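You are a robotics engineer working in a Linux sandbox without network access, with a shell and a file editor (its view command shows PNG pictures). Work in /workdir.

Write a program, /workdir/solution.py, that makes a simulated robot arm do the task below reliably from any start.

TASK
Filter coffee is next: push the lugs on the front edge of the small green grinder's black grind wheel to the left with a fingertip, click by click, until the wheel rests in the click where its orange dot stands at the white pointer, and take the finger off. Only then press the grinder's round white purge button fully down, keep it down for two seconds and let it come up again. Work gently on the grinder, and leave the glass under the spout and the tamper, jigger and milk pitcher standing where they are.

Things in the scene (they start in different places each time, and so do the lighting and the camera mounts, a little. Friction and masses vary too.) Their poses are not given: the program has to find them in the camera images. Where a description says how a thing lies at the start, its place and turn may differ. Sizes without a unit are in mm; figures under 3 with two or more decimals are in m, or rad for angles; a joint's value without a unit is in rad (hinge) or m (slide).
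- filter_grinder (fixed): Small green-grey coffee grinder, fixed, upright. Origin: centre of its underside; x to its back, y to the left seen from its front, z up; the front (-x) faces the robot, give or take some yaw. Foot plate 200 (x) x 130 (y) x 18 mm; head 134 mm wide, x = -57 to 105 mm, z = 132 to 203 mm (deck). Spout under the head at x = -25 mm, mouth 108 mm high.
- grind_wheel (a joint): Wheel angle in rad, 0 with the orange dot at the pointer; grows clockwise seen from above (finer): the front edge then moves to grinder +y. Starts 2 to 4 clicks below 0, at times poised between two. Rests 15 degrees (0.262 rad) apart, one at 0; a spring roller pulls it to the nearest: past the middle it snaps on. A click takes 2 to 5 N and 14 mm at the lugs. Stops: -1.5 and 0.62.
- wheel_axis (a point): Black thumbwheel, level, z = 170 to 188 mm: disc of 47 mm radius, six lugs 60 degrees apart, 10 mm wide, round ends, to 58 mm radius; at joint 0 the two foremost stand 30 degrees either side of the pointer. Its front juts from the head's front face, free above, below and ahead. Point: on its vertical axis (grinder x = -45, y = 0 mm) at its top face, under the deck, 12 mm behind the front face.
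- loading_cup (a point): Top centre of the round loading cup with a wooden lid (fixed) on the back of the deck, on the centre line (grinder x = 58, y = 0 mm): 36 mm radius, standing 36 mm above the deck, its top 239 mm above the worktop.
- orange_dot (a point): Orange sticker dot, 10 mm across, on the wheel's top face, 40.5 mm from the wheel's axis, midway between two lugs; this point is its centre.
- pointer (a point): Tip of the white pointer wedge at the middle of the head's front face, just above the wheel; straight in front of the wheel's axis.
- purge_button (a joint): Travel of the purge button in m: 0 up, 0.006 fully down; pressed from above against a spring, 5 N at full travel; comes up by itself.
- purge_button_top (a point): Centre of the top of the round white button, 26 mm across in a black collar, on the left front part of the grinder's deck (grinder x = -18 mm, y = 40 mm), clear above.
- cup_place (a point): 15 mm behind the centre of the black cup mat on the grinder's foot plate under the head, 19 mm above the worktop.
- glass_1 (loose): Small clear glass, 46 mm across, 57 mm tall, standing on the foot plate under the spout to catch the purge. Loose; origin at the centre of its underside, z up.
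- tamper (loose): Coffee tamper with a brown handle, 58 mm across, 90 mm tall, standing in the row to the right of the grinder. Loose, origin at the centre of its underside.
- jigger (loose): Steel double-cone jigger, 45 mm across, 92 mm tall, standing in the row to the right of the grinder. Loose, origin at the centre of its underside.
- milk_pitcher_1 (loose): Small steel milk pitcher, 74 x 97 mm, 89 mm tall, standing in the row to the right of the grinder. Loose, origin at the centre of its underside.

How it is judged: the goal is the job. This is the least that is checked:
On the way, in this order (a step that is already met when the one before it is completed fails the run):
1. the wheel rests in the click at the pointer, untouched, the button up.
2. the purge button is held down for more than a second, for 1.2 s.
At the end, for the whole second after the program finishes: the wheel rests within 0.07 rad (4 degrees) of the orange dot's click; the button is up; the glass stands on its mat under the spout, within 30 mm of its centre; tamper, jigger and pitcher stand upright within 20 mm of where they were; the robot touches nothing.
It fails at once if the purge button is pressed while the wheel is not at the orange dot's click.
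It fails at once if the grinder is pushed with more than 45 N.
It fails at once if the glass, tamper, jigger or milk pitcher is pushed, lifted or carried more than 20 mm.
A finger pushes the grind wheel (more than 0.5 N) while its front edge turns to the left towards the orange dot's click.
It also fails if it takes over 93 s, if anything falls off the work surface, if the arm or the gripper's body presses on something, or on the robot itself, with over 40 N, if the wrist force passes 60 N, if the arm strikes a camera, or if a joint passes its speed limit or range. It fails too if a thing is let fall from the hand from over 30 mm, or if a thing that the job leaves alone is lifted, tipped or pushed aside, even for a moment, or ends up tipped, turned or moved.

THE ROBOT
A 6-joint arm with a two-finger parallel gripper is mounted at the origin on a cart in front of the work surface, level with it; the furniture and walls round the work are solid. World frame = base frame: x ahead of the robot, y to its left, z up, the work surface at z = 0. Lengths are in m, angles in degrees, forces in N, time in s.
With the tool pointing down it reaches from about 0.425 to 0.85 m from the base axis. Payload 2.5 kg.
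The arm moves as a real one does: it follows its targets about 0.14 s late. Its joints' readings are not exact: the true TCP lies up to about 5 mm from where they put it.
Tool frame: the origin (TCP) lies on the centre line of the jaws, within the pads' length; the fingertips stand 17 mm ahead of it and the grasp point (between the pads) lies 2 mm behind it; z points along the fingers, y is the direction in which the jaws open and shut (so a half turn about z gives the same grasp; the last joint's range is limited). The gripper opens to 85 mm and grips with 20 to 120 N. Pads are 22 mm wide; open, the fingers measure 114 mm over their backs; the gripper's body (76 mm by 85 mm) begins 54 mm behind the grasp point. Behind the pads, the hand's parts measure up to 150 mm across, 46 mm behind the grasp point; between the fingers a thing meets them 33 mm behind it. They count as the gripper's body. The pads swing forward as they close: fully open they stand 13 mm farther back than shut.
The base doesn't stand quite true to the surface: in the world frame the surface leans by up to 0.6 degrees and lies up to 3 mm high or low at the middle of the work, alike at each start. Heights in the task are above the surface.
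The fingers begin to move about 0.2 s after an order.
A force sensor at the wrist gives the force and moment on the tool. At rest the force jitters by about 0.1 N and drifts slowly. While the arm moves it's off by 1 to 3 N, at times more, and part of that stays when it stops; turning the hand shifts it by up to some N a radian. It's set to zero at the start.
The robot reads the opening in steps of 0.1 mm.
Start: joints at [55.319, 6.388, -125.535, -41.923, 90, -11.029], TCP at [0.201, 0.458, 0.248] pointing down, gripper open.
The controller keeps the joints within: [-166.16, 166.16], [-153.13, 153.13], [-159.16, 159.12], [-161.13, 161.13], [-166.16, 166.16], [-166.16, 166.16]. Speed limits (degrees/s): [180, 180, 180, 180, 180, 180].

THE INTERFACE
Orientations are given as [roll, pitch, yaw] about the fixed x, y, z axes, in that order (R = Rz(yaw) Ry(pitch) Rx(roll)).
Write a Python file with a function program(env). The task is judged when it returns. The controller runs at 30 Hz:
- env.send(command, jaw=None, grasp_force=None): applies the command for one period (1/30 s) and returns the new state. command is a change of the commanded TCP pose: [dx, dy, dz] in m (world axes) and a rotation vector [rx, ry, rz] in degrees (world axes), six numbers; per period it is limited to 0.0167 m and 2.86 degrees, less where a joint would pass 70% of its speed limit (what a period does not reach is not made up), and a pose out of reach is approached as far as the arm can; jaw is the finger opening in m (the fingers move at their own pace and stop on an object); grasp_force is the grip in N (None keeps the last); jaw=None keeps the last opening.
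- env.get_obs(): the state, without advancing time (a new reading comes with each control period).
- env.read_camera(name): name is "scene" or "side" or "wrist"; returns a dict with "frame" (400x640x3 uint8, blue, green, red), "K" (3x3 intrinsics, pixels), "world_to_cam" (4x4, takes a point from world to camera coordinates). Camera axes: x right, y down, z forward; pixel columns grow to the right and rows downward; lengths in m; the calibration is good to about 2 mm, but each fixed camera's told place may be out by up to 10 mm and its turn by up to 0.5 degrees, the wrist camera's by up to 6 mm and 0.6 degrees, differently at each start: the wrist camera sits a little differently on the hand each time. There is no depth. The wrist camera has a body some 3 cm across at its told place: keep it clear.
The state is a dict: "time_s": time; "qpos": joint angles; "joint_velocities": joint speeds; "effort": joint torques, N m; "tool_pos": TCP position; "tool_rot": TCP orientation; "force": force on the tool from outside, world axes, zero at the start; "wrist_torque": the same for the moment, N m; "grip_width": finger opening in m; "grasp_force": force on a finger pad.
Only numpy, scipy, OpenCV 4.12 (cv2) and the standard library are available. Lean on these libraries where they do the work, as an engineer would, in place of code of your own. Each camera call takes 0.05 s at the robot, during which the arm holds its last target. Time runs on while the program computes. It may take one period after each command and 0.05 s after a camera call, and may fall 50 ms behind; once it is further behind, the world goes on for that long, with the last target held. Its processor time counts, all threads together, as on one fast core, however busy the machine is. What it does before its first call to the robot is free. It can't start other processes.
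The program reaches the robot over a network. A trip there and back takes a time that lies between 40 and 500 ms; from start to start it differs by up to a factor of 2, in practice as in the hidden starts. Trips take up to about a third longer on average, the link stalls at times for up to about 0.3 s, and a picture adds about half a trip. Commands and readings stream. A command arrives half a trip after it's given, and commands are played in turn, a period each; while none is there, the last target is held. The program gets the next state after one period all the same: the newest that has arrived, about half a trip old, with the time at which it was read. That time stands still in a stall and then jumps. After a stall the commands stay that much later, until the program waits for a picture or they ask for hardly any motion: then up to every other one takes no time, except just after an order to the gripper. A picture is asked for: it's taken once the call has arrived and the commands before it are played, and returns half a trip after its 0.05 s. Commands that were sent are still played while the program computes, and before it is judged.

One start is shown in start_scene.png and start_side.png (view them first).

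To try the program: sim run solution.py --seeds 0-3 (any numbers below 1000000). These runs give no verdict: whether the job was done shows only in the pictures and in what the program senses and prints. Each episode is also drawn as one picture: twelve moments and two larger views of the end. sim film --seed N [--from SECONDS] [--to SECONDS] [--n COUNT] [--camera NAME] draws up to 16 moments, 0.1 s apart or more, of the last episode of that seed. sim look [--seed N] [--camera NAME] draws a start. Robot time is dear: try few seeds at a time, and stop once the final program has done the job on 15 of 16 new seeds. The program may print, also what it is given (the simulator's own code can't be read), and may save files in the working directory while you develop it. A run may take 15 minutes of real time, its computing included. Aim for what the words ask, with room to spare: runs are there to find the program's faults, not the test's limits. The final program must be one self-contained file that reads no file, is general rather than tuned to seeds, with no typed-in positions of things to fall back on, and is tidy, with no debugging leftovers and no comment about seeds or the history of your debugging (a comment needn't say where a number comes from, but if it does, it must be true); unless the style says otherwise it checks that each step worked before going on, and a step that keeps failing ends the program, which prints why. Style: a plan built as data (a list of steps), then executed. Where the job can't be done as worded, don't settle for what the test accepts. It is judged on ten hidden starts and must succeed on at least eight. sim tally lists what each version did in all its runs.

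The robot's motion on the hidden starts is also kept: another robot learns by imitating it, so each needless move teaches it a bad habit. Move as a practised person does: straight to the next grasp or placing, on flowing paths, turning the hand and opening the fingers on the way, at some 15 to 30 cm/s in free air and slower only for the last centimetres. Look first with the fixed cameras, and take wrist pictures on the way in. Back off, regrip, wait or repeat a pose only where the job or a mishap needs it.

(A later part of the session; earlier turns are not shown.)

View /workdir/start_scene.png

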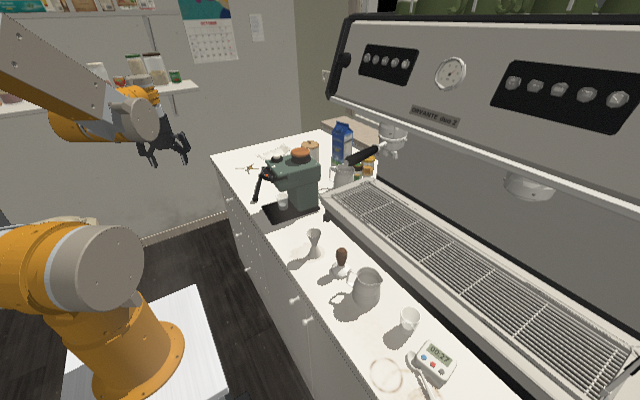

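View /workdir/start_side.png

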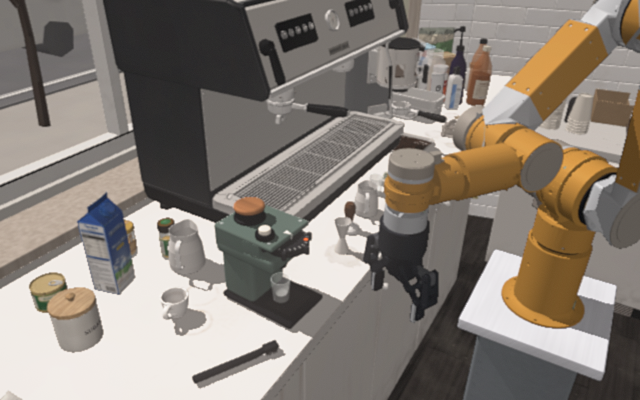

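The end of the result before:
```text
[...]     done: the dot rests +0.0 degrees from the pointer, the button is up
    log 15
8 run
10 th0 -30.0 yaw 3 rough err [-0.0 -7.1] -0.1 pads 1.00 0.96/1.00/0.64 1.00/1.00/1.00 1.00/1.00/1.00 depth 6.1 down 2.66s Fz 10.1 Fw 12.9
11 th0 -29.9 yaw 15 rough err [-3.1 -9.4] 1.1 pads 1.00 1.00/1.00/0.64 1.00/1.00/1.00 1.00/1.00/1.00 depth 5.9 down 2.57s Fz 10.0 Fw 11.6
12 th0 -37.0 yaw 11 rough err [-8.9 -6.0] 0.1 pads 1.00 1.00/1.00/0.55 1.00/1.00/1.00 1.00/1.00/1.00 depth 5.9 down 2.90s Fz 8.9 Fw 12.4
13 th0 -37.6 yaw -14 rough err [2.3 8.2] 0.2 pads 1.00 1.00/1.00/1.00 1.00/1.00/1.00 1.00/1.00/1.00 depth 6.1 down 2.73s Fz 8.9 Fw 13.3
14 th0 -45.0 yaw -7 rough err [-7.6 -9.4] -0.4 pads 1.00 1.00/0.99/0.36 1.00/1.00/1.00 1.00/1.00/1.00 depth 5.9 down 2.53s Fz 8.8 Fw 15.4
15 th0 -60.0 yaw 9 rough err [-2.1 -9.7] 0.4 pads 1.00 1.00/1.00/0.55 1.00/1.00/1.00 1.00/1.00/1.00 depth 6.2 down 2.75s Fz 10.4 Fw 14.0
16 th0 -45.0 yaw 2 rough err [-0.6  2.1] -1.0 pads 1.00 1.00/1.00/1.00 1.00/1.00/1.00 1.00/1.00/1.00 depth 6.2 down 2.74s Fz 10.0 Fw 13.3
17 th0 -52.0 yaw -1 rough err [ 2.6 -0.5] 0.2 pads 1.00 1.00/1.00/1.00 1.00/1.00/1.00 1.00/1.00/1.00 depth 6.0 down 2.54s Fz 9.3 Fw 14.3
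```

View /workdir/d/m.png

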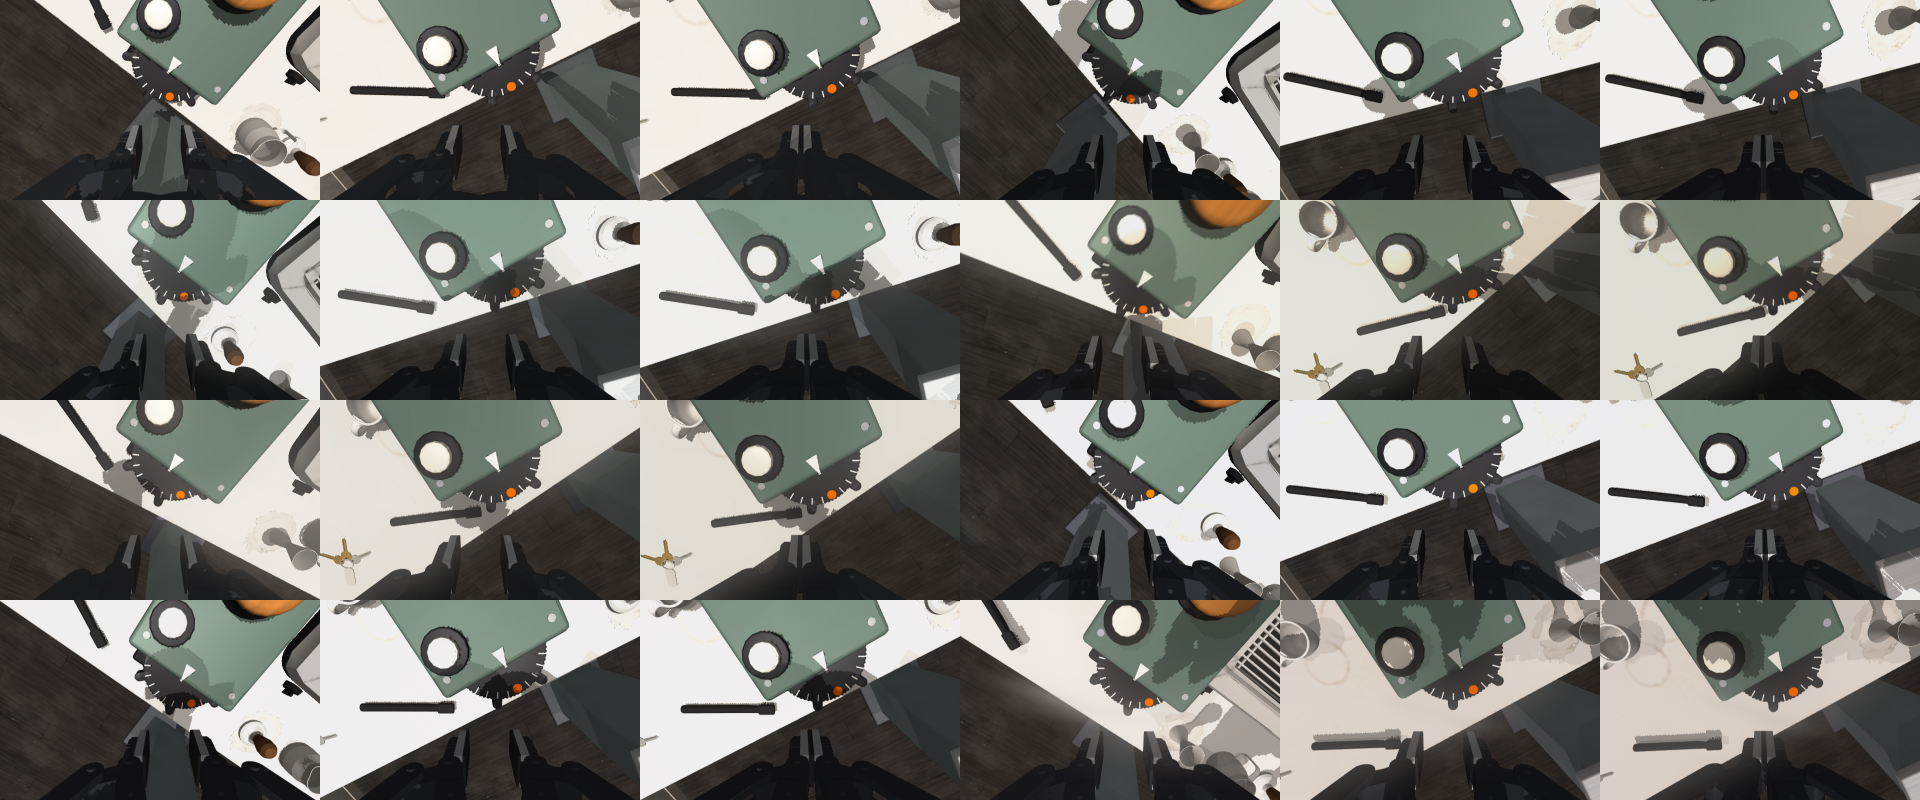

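```bash
cd /workdir; sed -n '1,62p;315,500p' solution.py; awk 'length>120' solution.py; ls pics | grep 107
```

```bash
cd /workdir; sim film --seed 107 --n 16 --camera side
```

```text
"""Set the filter grinder's wheel to its orange dot, then purge for two seconds.

The fixed cameras give the grinder's rough place. The wrist camera, located against the
hand's own pads, then gives its exact pose and the wheel's angle. One pad's inner face
pushes a lug round to the pointer, and the shut fingers press the button.

Units are m, rad, N and s. A hand pose is (x, y, z, yaw) with the tool pointing down.
"""
from collections import namedtuple

import cv2
import numpy as np
from scipy.ndimage import map_coordinates
from scipy.optimize import least_squares
from scipy.spatial.transform import Rotation

cv2.setNumThreads(1)

# The grinder, in its own frame.
LID = np.array([0.058, 0.0, 0.237])
LID_RADIUS = 0.036
BUTTON = np.array([-0.018, 0.040, 0.224])
BUTTON_TRAVEL = 0.006
AXIS = np.array([-0.045, 0.0, 0.188])
DOT_ORBIT, DOT_RADIUS = 0.0405, 0.005
CLICK = np.radians(15)
LUG_FROM_DOT = np.radians(30)
LUG_HALF_WIDTH = 0.005
MARKS_Z = 0.2035

# The robot.
RATE = 30
START_POSE = np.array([0.201, 0.458, 0.248, np.radians(55.319 + 11.029)])
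TIP_AHEAD = 0.017
FAST, NEAR, CAREFUL, STROKE, PRESS, CREEP = 0.26, 0.16, 0.05, 0.026, 0.018, 0.004
TURN_RATE = np.radians(70)
BLEND_PERIODS = 12

# The job. Viewpoints are hand poses in the grinder's frame.
ENTRY_VIEW = (-0.088, -0.012, 0.297, np.radians(36))
CHECK_VIEW = (-0.090, 0.038, 0.272, -LUG_FROM_DOT)
WIDER_VIEW = np.array([0, 0, 0.03, 0])
PUSH_OPENING = 0.030
PUSH_RADIUS = 0.061      # of the TCP: the pad clears the disc by 3 mm and covers 8 mm of the lug
PUSH_Z, CLEAR_Z = 0.190, 0.220
RUN_UP = np.radians(10)  # clears the lug even if a poised wheel drops back to its click
STOP_SHORT, BACK_OFF = np.radians(1), np.radians(2)
WHEEL_TOLERANCE = 0.05
PRESS_LEAD = 0.0016      # the arm gives by about 1 mm for 6 N
BOTTOM_FORCE = 6.5
FORCE_LIMIT = 30.0
HOLD_TIME = 1.8          # the arm's lag and soft start add at least 0.2 s


class StepFailed(Exception):
    """A step did not do its work; the message says why."""


class LostSight(Exception):
    """The wheel's state is unknown, so it is not safe to touch the grinder again."""


    x, y, _ = near.local(find_dot(view, near)) - AXIS
    near = near._replace(wheel=np.arctan2(y, -x), button=0.0)
    wheel_marks = WHEEL_MARKS[on_wheel(WHEEL_MARKS[:, 0], near.wheel)[:, 0] < WHEEL_SHOWS_BEFORE_X]
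    # On the camera's side the button's white flank hides its rim.
    rim = BUTTON_RIM[(BUTTON_RIM[:, 2] - BUTTON_RIM[:, 0]) @ (near.local(view.eye) - BUTTON) < 0]

    def project(parameters):
        grinder = Grinder(*parameters)
        marks = np.concatenate([DECK_MARKS, on_wheel(wheel_marks, grinder.wheel), rim - [0, 0, grinder.button]])
        return view.project(apply(grinder.frame(), marks))

    fitted, matched = fit_outline(view.red(0.6), project, near, [0.01] * 3 + [0.004] * 2 + [0.1, 0.1, 0.01])
    on_deck, on_disc, on_rim = map(np.mean, np.split(matched, np.cumsum([len(DECK_MARKS), len(wheel_marks)])))
    if min(on_deck, on_disc) < 0.55:
        raise StepFailed(f"only {on_deck:.0%} of the deck's marks and {on_disc:.0%} of the wheel's match the picture")
    return Grinder(*fitted[:-1], fitted[-1] if on_rim >= 0.5 else np.nan)


# ---------------------------------------------------------------- motion

class Arm:
    """Streams poses to the robot and keeps track of the commanded one."""

    def __init__(self, env):
        self.env, self.pose, self.state = env, START_POSE.copy(), env.get_obs()

    def step(self, pose, jaw=None):
        change = pose - self.pose
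        self.state = self.env.send([*change[:3], 0.0, 0.0, np.degrees(change[3])], jaw=jaw)
        self.pose = np.array(pose)

    def blended(self, legs):
        """One pose a period along the legs, (pose, speed) pairs, with corners and ends rounded."""
        poses = np.array([self.pose] + [pose for pose, _ in legs])
        changes = np.diff(poses, axis=0)
        durations = np.maximum(np.linalg.norm(changes[:, :3], axis=1) / [speed for _, speed in legs],
                               abs(changes[:, 3]) / TURN_RATE)
        knots = np.r_[0, np.cumsum(durations * RATE + 1e-6)]
        periods = np.arange(2 - BLEND_PERIODS, np.ceil(knots[-1]) + BLEND_PERIODS)
        window = np.hanning(BLEND_PERIODS + 2)[1:-1]
        return np.column_stack([np.convolve(np.interp(periods, knots, values), window / window.sum(), "valid")
                                for values in poses.T])

    def move(self, legs, jaw=None, guarded=True):
        """Follow the legs; a guarded move is broken off if the hand meets something hard."""
        for pose in self.blended(legs):
            self.step(pose, jaw)
            jaw = None
            force = np.linalg.norm(self.state["force"])
            if guarded and force > FORCE_LIMIT:
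                raise StepFailed(f"the hand met {force:.0f} N of resistance")


# ---------------------------------------------------------------- the steps

class Job:
    """The robot, and what it has found out so far."""

    def __init__(self, env):
        self.env, self.arm = env, Arm(env)
        self.camera_correction = self.grinder = None

    def look(self, search=False):
        """Measure the grinder with the wrist camera, rising for a wider view if a picture is no good."""
        for attempt in range(3):
            if attempt:
                self.arm.move([(self.arm.pose + WIDER_VIEW, NEAR)])
            view = View(self.env.read_camera("wrist"), self.camera_correction)
            try:
                self.grinder = measure_grinder(view, search_grinder(view, self.grinder) if search else self.grinder)
                return
            except StepFailed as reason:
                print(f"wrist picture not usable: {reason}")
        raise LostSight("three wrist pictures in a row did not show the grinder clearly")


def find_grinder(job):
    job.grinder = rough_grinder(View(job.env.read_camera("side")), View(job.env.read_camera("scene")))


def find_pads(job):
    view, state = View(job.env.read_camera("wrist")), job.env.get_obs()
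    tool = transform(state["tool_pos"], Rotation.from_euler("xyz", state["tool_rot"], degrees=True))
    job.camera_correction = wrist_camera_correction(view, tool)


def approach(job):
    job.arm.move([(job.grinder.hand(*ENTRY_VIEW), FAST)], jaw=PUSH_OPENING)
    job.look(search=True)


def turn_wheel(job):
    """Lower a pad behind the lug that leads the dot and follow it round, click by click."""
    grinder, arm = job.grinder, job.arm
    sense = -np.sign(grinder.wheel)

    def behind_lug(wheel, z):
        lug = wheel + sense * LUG_FROM_DOT
        x, y, _ = on_wheel([-PUSH_RADIUS, sense * (PUSH_OPENING / 2 - LUG_HALF_WIDTH), 0], lug)
        return grinder.hand(x, y, z, -lug)

    first, last = grinder.wheel - sense * RUN_UP, -sense * STOP_SHORT
    try:
        arm.move([(behind_lug(first, CLEAR_Z), NEAR), (behind_lug(first, PUSH_Z), CAREFUL)]
                 + [(behind_lug(wheel, PUSH_Z), STROKE) for wheel in np.linspace(first, last, 20)])
        way_out = behind_lug(last - sense * BACK_OFF, CLEAR_Z)
    except StepFailed as reason:
        print(f"stroke broken off: {reason}")
        way_out = np.r_[arm.state["tool_pos"][:2], behind_lug(last, CLEAR_Z)[2], np.radians(arm.state["tool_rot"][2])]
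    arm.move([(way_out, NEAR / 2), (grinder.hand(*CHECK_VIEW), NEAR)], guarded=False)
    check_wheel(job)


def purge(job):
    """Press the button until it meets its stop, hold it there and withdraw."""
    grinder, arm = job.grinder, job.arm

    def tip_at(height):
        return grinder.hand(*(BUTTON + [0, 0, TIP_AHEAD + height]), CHECK_VIEW[3])

    def lean():
        """Sink for a period, never aiming far below the measured hand: that bounds the force."""
        room = arm.pose[2] - (arm.state["tool_pos"][2] - PRESS_LEAD)
        arm.step(arm.pose - [0, 0, np.clip(room, 0, CREEP / RATE), 0])

    free = arm.state["force"][2]
    try:
        arm.move([(tip_at(0.016), NEAR), (tip_at(0.001), CAREFUL), (tip_at(-BUTTON_TRAVEL - 0.001), PRESS)],
                 jaw=0.0)
        deadline = arm.state["time_s"] + 4.0
        while arm.state["force"][2] - free < BOTTOM_FORCE:
            if arm.state["time_s"] > deadline:
                raise StepFailed("the fingers did not feel the button's stop")
            lean()
        if abs(arm.state["tool_pos"][2] - tip_at(-BUTTON_TRAVEL)[2]) > BUTTON_TRAVEL / 2:
            raise StepFailed("the fingers stopped at the wrong height for a pressed button")
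        release_time = arm.state["time_s"] + HOLD_TIME
        while arm.state["time_s"] < release_time:
            lean()
    finally:
        arm.move([(tip_at(0.012), CAREFUL), (grinder.hand(*CHECK_VIEW), NEAR)], guarded=False)


def check_wheel(job):
    job.look()
    if abs(job.grinder.wheel) > WHEEL_TOLERANCE:
        raise StepFailed(f"the dot rests {np.degrees(job.grinder.wheel):+.1f} degrees from the pointer")


def check_result(job):
    check_wheel(job)
    if not job.grinder.button < BUTTON_TRAVEL / 2:
        raise StepFailed("the button is not seen to be up")


Step = namedtuple("Step", "name action tries")

PLAN = [
    Step("find the grinder with the fixed cameras", find_grinder, 3),
    Step("locate the wrist camera against the pads", find_pads, 3),
    Step("approach and measure the wheel", approach, 1),
    Step("turn the dot to the pointer", turn_wheel, 3),
    Step("hold the purge button down", purge, 2),
    Step("check the wheel and the button", check_result, 2),
]


def execute(step, job):
    """Run a step until it works or its tries are used up; say whether it worked."""
    for attempt in range(1, step.tries + 1):
        try:
            step.action(job)
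            return True
        except StepFailed as reason:
            print(f"{step.name}, try {attempt} of {step.tries}: {reason}")
        except LostSight as reason:
            print(f"{step.name}: {reason}")
            break
    return False


def program(env):
    job = Job(env)
    for step in PLAN:
        if not execute(step, job):
            print(f"stopped: could not {step.name}")
film_20_107.png
```

```text
picture: /workdir/pics/part_1_107.png
```

View /workdir/pics/part_1_107.png

```bash
cd /workdir; python3 - <<'E'
import pickle,numpy as np
for n in range(2,18):
    L=pickle.load(open(f'd/run{n}.pkl','rb'));p=L['p'][4];i=p[1];F=np.array([o['force'][2] for _,o in L['s']])
    hold=np.median(F[i:][F[i:]>7]);print(n,'used %.1f (last 8 range %.1f..%.1f) after pic %.1f hold %.1f margin %.1f'%(F[i-1],F[i-8:i].min(),F[i-8:i].max(),p[3]['force'][2],hold,hold-F[i-1]-6.5))
E
```

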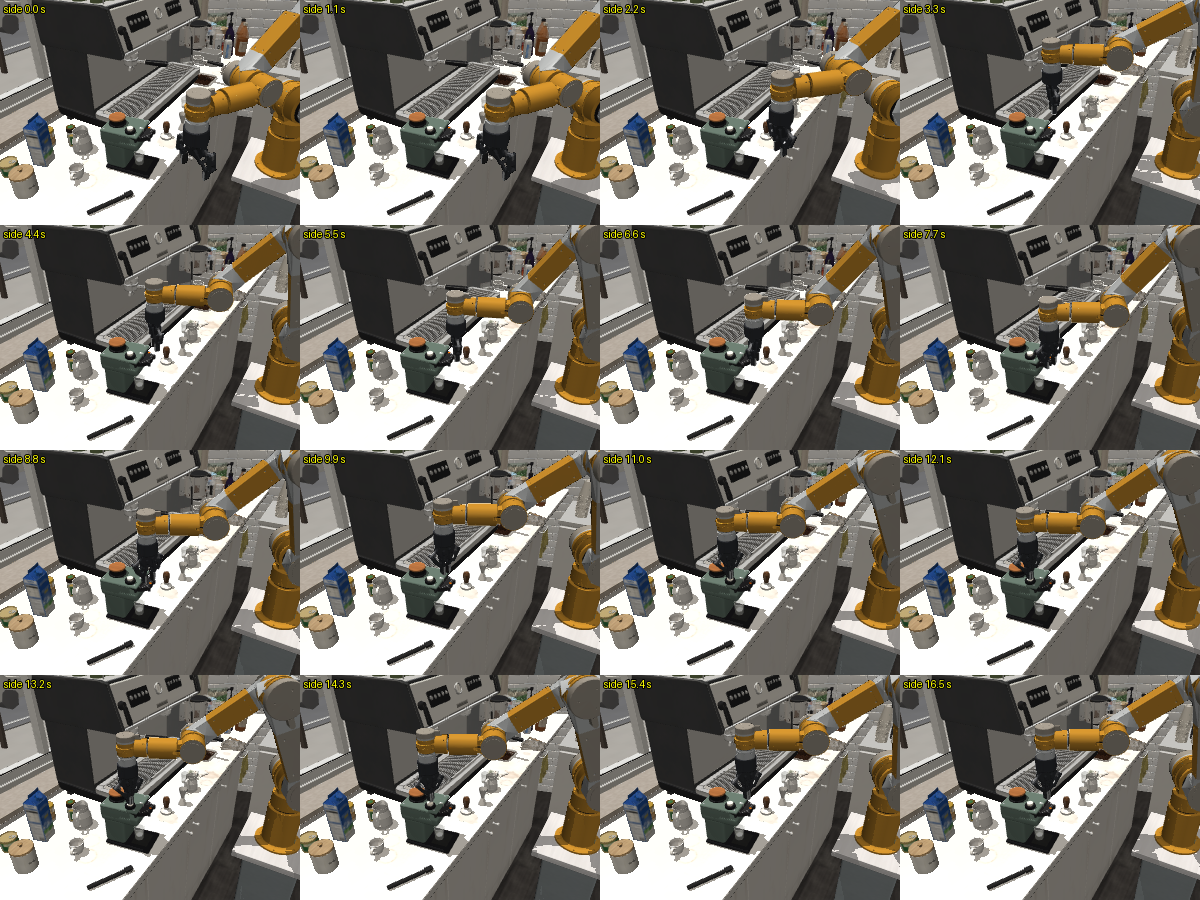

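```text
2 used 0.8 (last 8 range -0.9..0.8) after pic 0.2 hold 10.8 margin 3.4
3 used -0.6 (last 8 range -1.7..0.8) after pic -0.5 hold 9.4 margin 3.5
4 used -0.5 (last 8 range -2.5..-0.5) after pic -0.3 hold 10.5 margin 4.4
5 used 0.2 (last 8 range -0.6..0.9) after pic -0.4 hold 9.6 margin 2.9
6 used -0.7 (last 8 range -0.7..1.8) after pic -0.2 hold 9.0 margin 3.2
7 used -0.7 (last 8 range -1.1..0.4) after pic 0.1 hold 10.1 margin 4.4
8 used -0.5 (last 8 range -1.2..0.1) after pic -0.4 hold 8.9 margin 2.9
9 used -2.1 (last 8 range -2.1..-0.4) after pic -0.3 hold 8.2 margin 3.8
10 used 2.1 (last 8 range 0.0..2.1) after pic 0.1 hold 9.7 margin 1.2
11 used -0.6 (last 8 range -0.7..0.7) after pic -0.3 hold 9.6 margin 3.7
12 used 0.5 (last 8 range 0.0..1.0) after pic 0.2 hold 8.7 margin 1.7
13 used 0.6 (last 8 range -1.4..0.6) after pic -0.1 hold 8.7 margin 1.6
14 used -0.3 (last 8 range -0.8..-0.3) after pic 0.0 hold 8.4 margin 2.2
15 used -0.5 (last 8 range -0.9..1.2) after pic -0.4 hold 10.1 margin 4.1
16 used 0.7 (last 8 range -1.5..0.7) after pic -0.4 hold 9.7 margin 2.5
17 used -1.0 (last 8 range -1.0..0.3) after pic 0.1 hold 9.0 margin 3.5
```

```bash
cd /workdir; python3 - <<'E'
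s=open('solution.py').read()
s=s.replace('''    free = arm.state["force"][2]
''','''    free = job.env.get_obs()["force"][2]
''')
s=s.replace("# The grinder, in its own frame.","# The grinder, in its own frame. Sizes that the task does not give were measured in pictures.")
open('solution.py','w').write(s)
E
sim run solution.py --seeds 200-207 | grep -v -e printed
```

```text
seed 200: ran (16.82 s)
  peaks (forces smoothed over 0.04 s; joint_speed as a share of its limit): {'wrist_N': 12.62, 'joint_speed': 0.17}
    done: the dot rests +0.0 degrees from the pointer, the button is up
seed 201: ran (15.17 s)
  peaks (forces smoothed over 0.04 s; joint_speed as a share of its limit): {'wrist_N': 12.31, 'joint_speed': 0.3}
    done: the dot rests +0.0 degrees from the pointer, the button is up
seed 202: ran (15.82 s)
  peaks (forces smoothed over 0.04 s; joint_speed as a share of its limit): {'wrist_N': 13.33, 'joint_speed': 0.19}
    done: the dot rests +0.0 degrees from the pointer, the button is up
seed 203: ran (14.14 s, 0.07 s of it while the program computed)
  peaks (forces smoothed over 0.04 s; joint_speed as a share of its limit): {'wrist_N': 13.33, 'joint_speed': 0.31}
    done: the dot rests -0.0 degrees from the pointer, the button is up
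seed 204: ran (14.71 s)
  peaks (forces smoothed over 0.04 s; joint_speed as a share of its limit): {'wrist_N': 12.17, 'joint_speed': 0.32}
    done: the dot rests -0.0 degrees from the pointer, the button is up
seed 205: ran (16.37 s)
  peaks (forces smoothed over 0.04 s; joint_speed as a share of its limit): {'wrist_N': 11.64, 'joint_speed': 0.17}
    done: the dot rests -0.0 degrees from the pointer, the button is up
seed 206: ran (14.89 s)
  peaks (forces smoothed over 0.04 s; joint_speed as a share of its limit): {'wrist_N': 12.77, 'joint_speed': 0.17}
    done: the dot rests +0.0 degrees from the pointer, the button is up
seed 207: ran (15.07 s)
  peaks (forces smoothed over 0.04 s; joint_speed as a share of its limit): {'wrist_N': 13.7, 'joint_speed': 0.18}
    done: the dot rests +0.0 degrees from the pointer, the button is up
seed 200 drawn, picture: /workdir/pics/film_28_200.png
seed 201 drawn, picture: /workdir/pics/film_28_201.png
seed 202 drawn, picture: /workdir/pics/film_28_202.png
seed 203 drawn, picture: /workdir/pics/film_28_203.png
seed 204 drawn, picture: /workdir/pics/film_28_204.png
seed 205 drawn, picture: /workdir/pics/film_28_205.png
seed 206 drawn, picture: /workdir/pics/film_28_206.png
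seed 207 drawn, picture: /workdir/pics/film_28_207.png
8 run
```

```bash
cd /workdir; sim run solution.py --seeds 208-215 | grep -v -e printed -e drawn; sim tally; python3 - <<'E'
import cv2,glob,numpy as np
t=[cv2.resize(cv2.imread(glob.glob(f'pics/film_*_{s}.png')[0])[675:],None,fx=.55,fy=.55,interpolation=cv2.INTER_AREA) for s in range(200,216)]
t+=[t[0]*0]*2
cv2.imwrite('d/m.png',np.vstack([np.hstack(t[i:i+3]) for i in range(0,18,3)]))
E
```

View /workdir/d/m.png

```text
seed 208: ran (16.75 s)
  peaks (forces smoothed over 0.04 s; joint_speed as a share of its limit): {'wrist_N': 11.1, 'joint_speed': 0.17}
    done: the dot rests -0.0 degrees from the pointer, the button is up
seed 209: ran (16.67 s)
  peaks (forces smoothed over 0.04 s; joint_speed as a share of its limit): {'wrist_N': 11.19, 'joint_speed': 0.18}
    done: the dot rests -0.0 degrees from the pointer, the button is up
seed 210: ran (14.61 s)
  peaks (forces smoothed over 0.04 s; joint_speed as a share of its limit): {'wrist_N': 13.14, 'joint_speed': 0.32}
    done: the dot rests +0.0 degrees from the pointer, the button is up
seed 211: ran (15.82 s)
  peaks (forces smoothed over 0.04 s; joint_speed as a share of its limit): {'wrist_N': 13.64, 'joint_speed': 0.17}
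    done: the dot rests +0.0 degrees from the pointer, the button is up
seed 212: ran (15.61 s)
  peaks (forces smoothed over 0.04 s; joint_speed as a share of its limit): {'wrist_N': 13.11, 'joint_speed': 0.18}
    done: the dot rests -0.0 degrees from the pointer, the button is up
seed 213: ran (15.87 s)
  peaks (forces smoothed over 0.04 s; joint_speed as a share of its limit): {'wrist_N': 11.71, 'joint_speed': 0.16}
    done: the dot rests -0.0 degrees from the pointer, the button is up
seed 214: ran (16.1 s)
  peaks (forces smoothed over 0.04 s; joint_speed as a share of its limit): {'wrist_N': 13.43, 'joint_speed': 0.19}
    done: the dot rests +0.0 degrees from the pointer, the button is up
seed 215: ran (16.18 s)
  peaks (forces smoothed over 0.04 s; joint_speed as a share of its limit): {'wrist_N': 12.67, 'joint_speed': 0.3}
    done: the dot rests -0.0 degrees from the pointer, the button is up
8 run
version 1, probe0.py: 1 runs, on seeds 0; peak wrist force 0 N, highest fall 0 mm, largest shift of a thing to be left alone 0 mm
version 2, probe1.py: 1 runs, on seeds 0; peak wrist force 1 N, highest fall 0 mm, largest shift of a thing to be left alone 0 mm
version 3, dev.py: 1 runs, on seeds 0; peak wrist force 20 N, highest fall 0 mm, largest shift of a thing to be left alone 0 mm
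version 4, dev.py: 1 runs, on seeds 0; peak wrist force 15 N, highest fall 0 mm, largest shift of a thing to be left alone 0 mm
version 5, dev.py: 4 runs, on seeds 1-4; peak wrist force 14 N, highest fall 0 mm, largest shift of a thing to be left alone 0 mm
version 6, dev.py: 4 runs, on seeds 8-11; peak wrist force 13 N, highest fall 0 mm, largest shift of a thing to be left alone 0 mm
version 7, dev.py: 8 runs, on seeds 100-107; peak wrist force 14 N, highest fall 0 mm, largest shift of a thing to be left alone 0 mm
version 8, solution.py as it stands: 16 runs, on seeds 200-215; peak wrist force 14 N, highest fall 0 mm, largest shift of a thing to be left alone 0 mm
```

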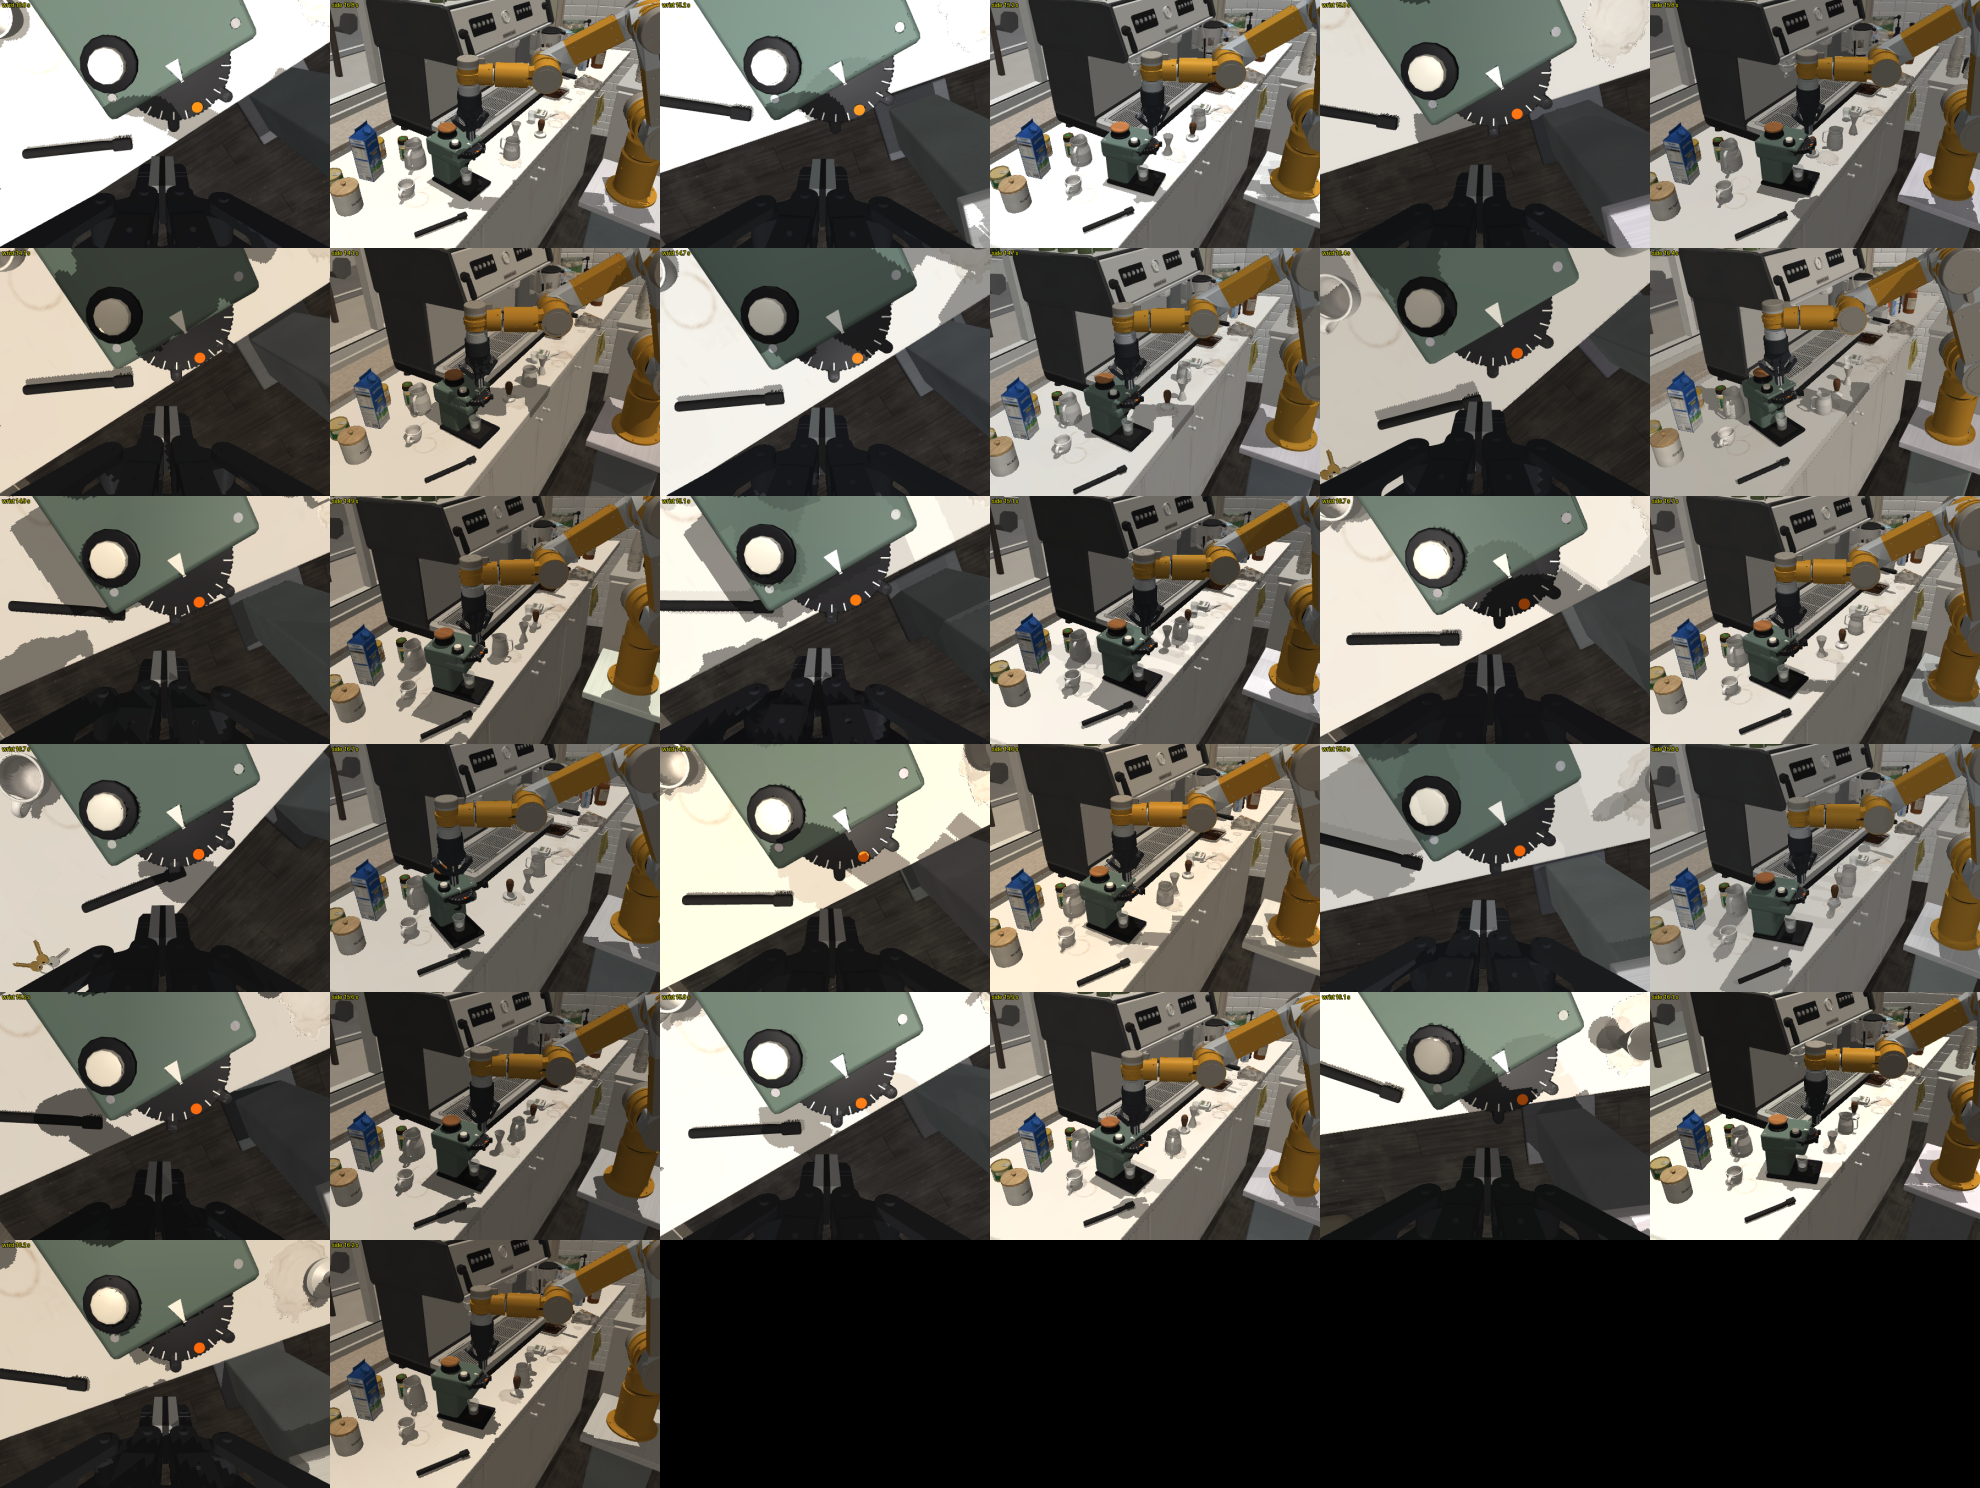

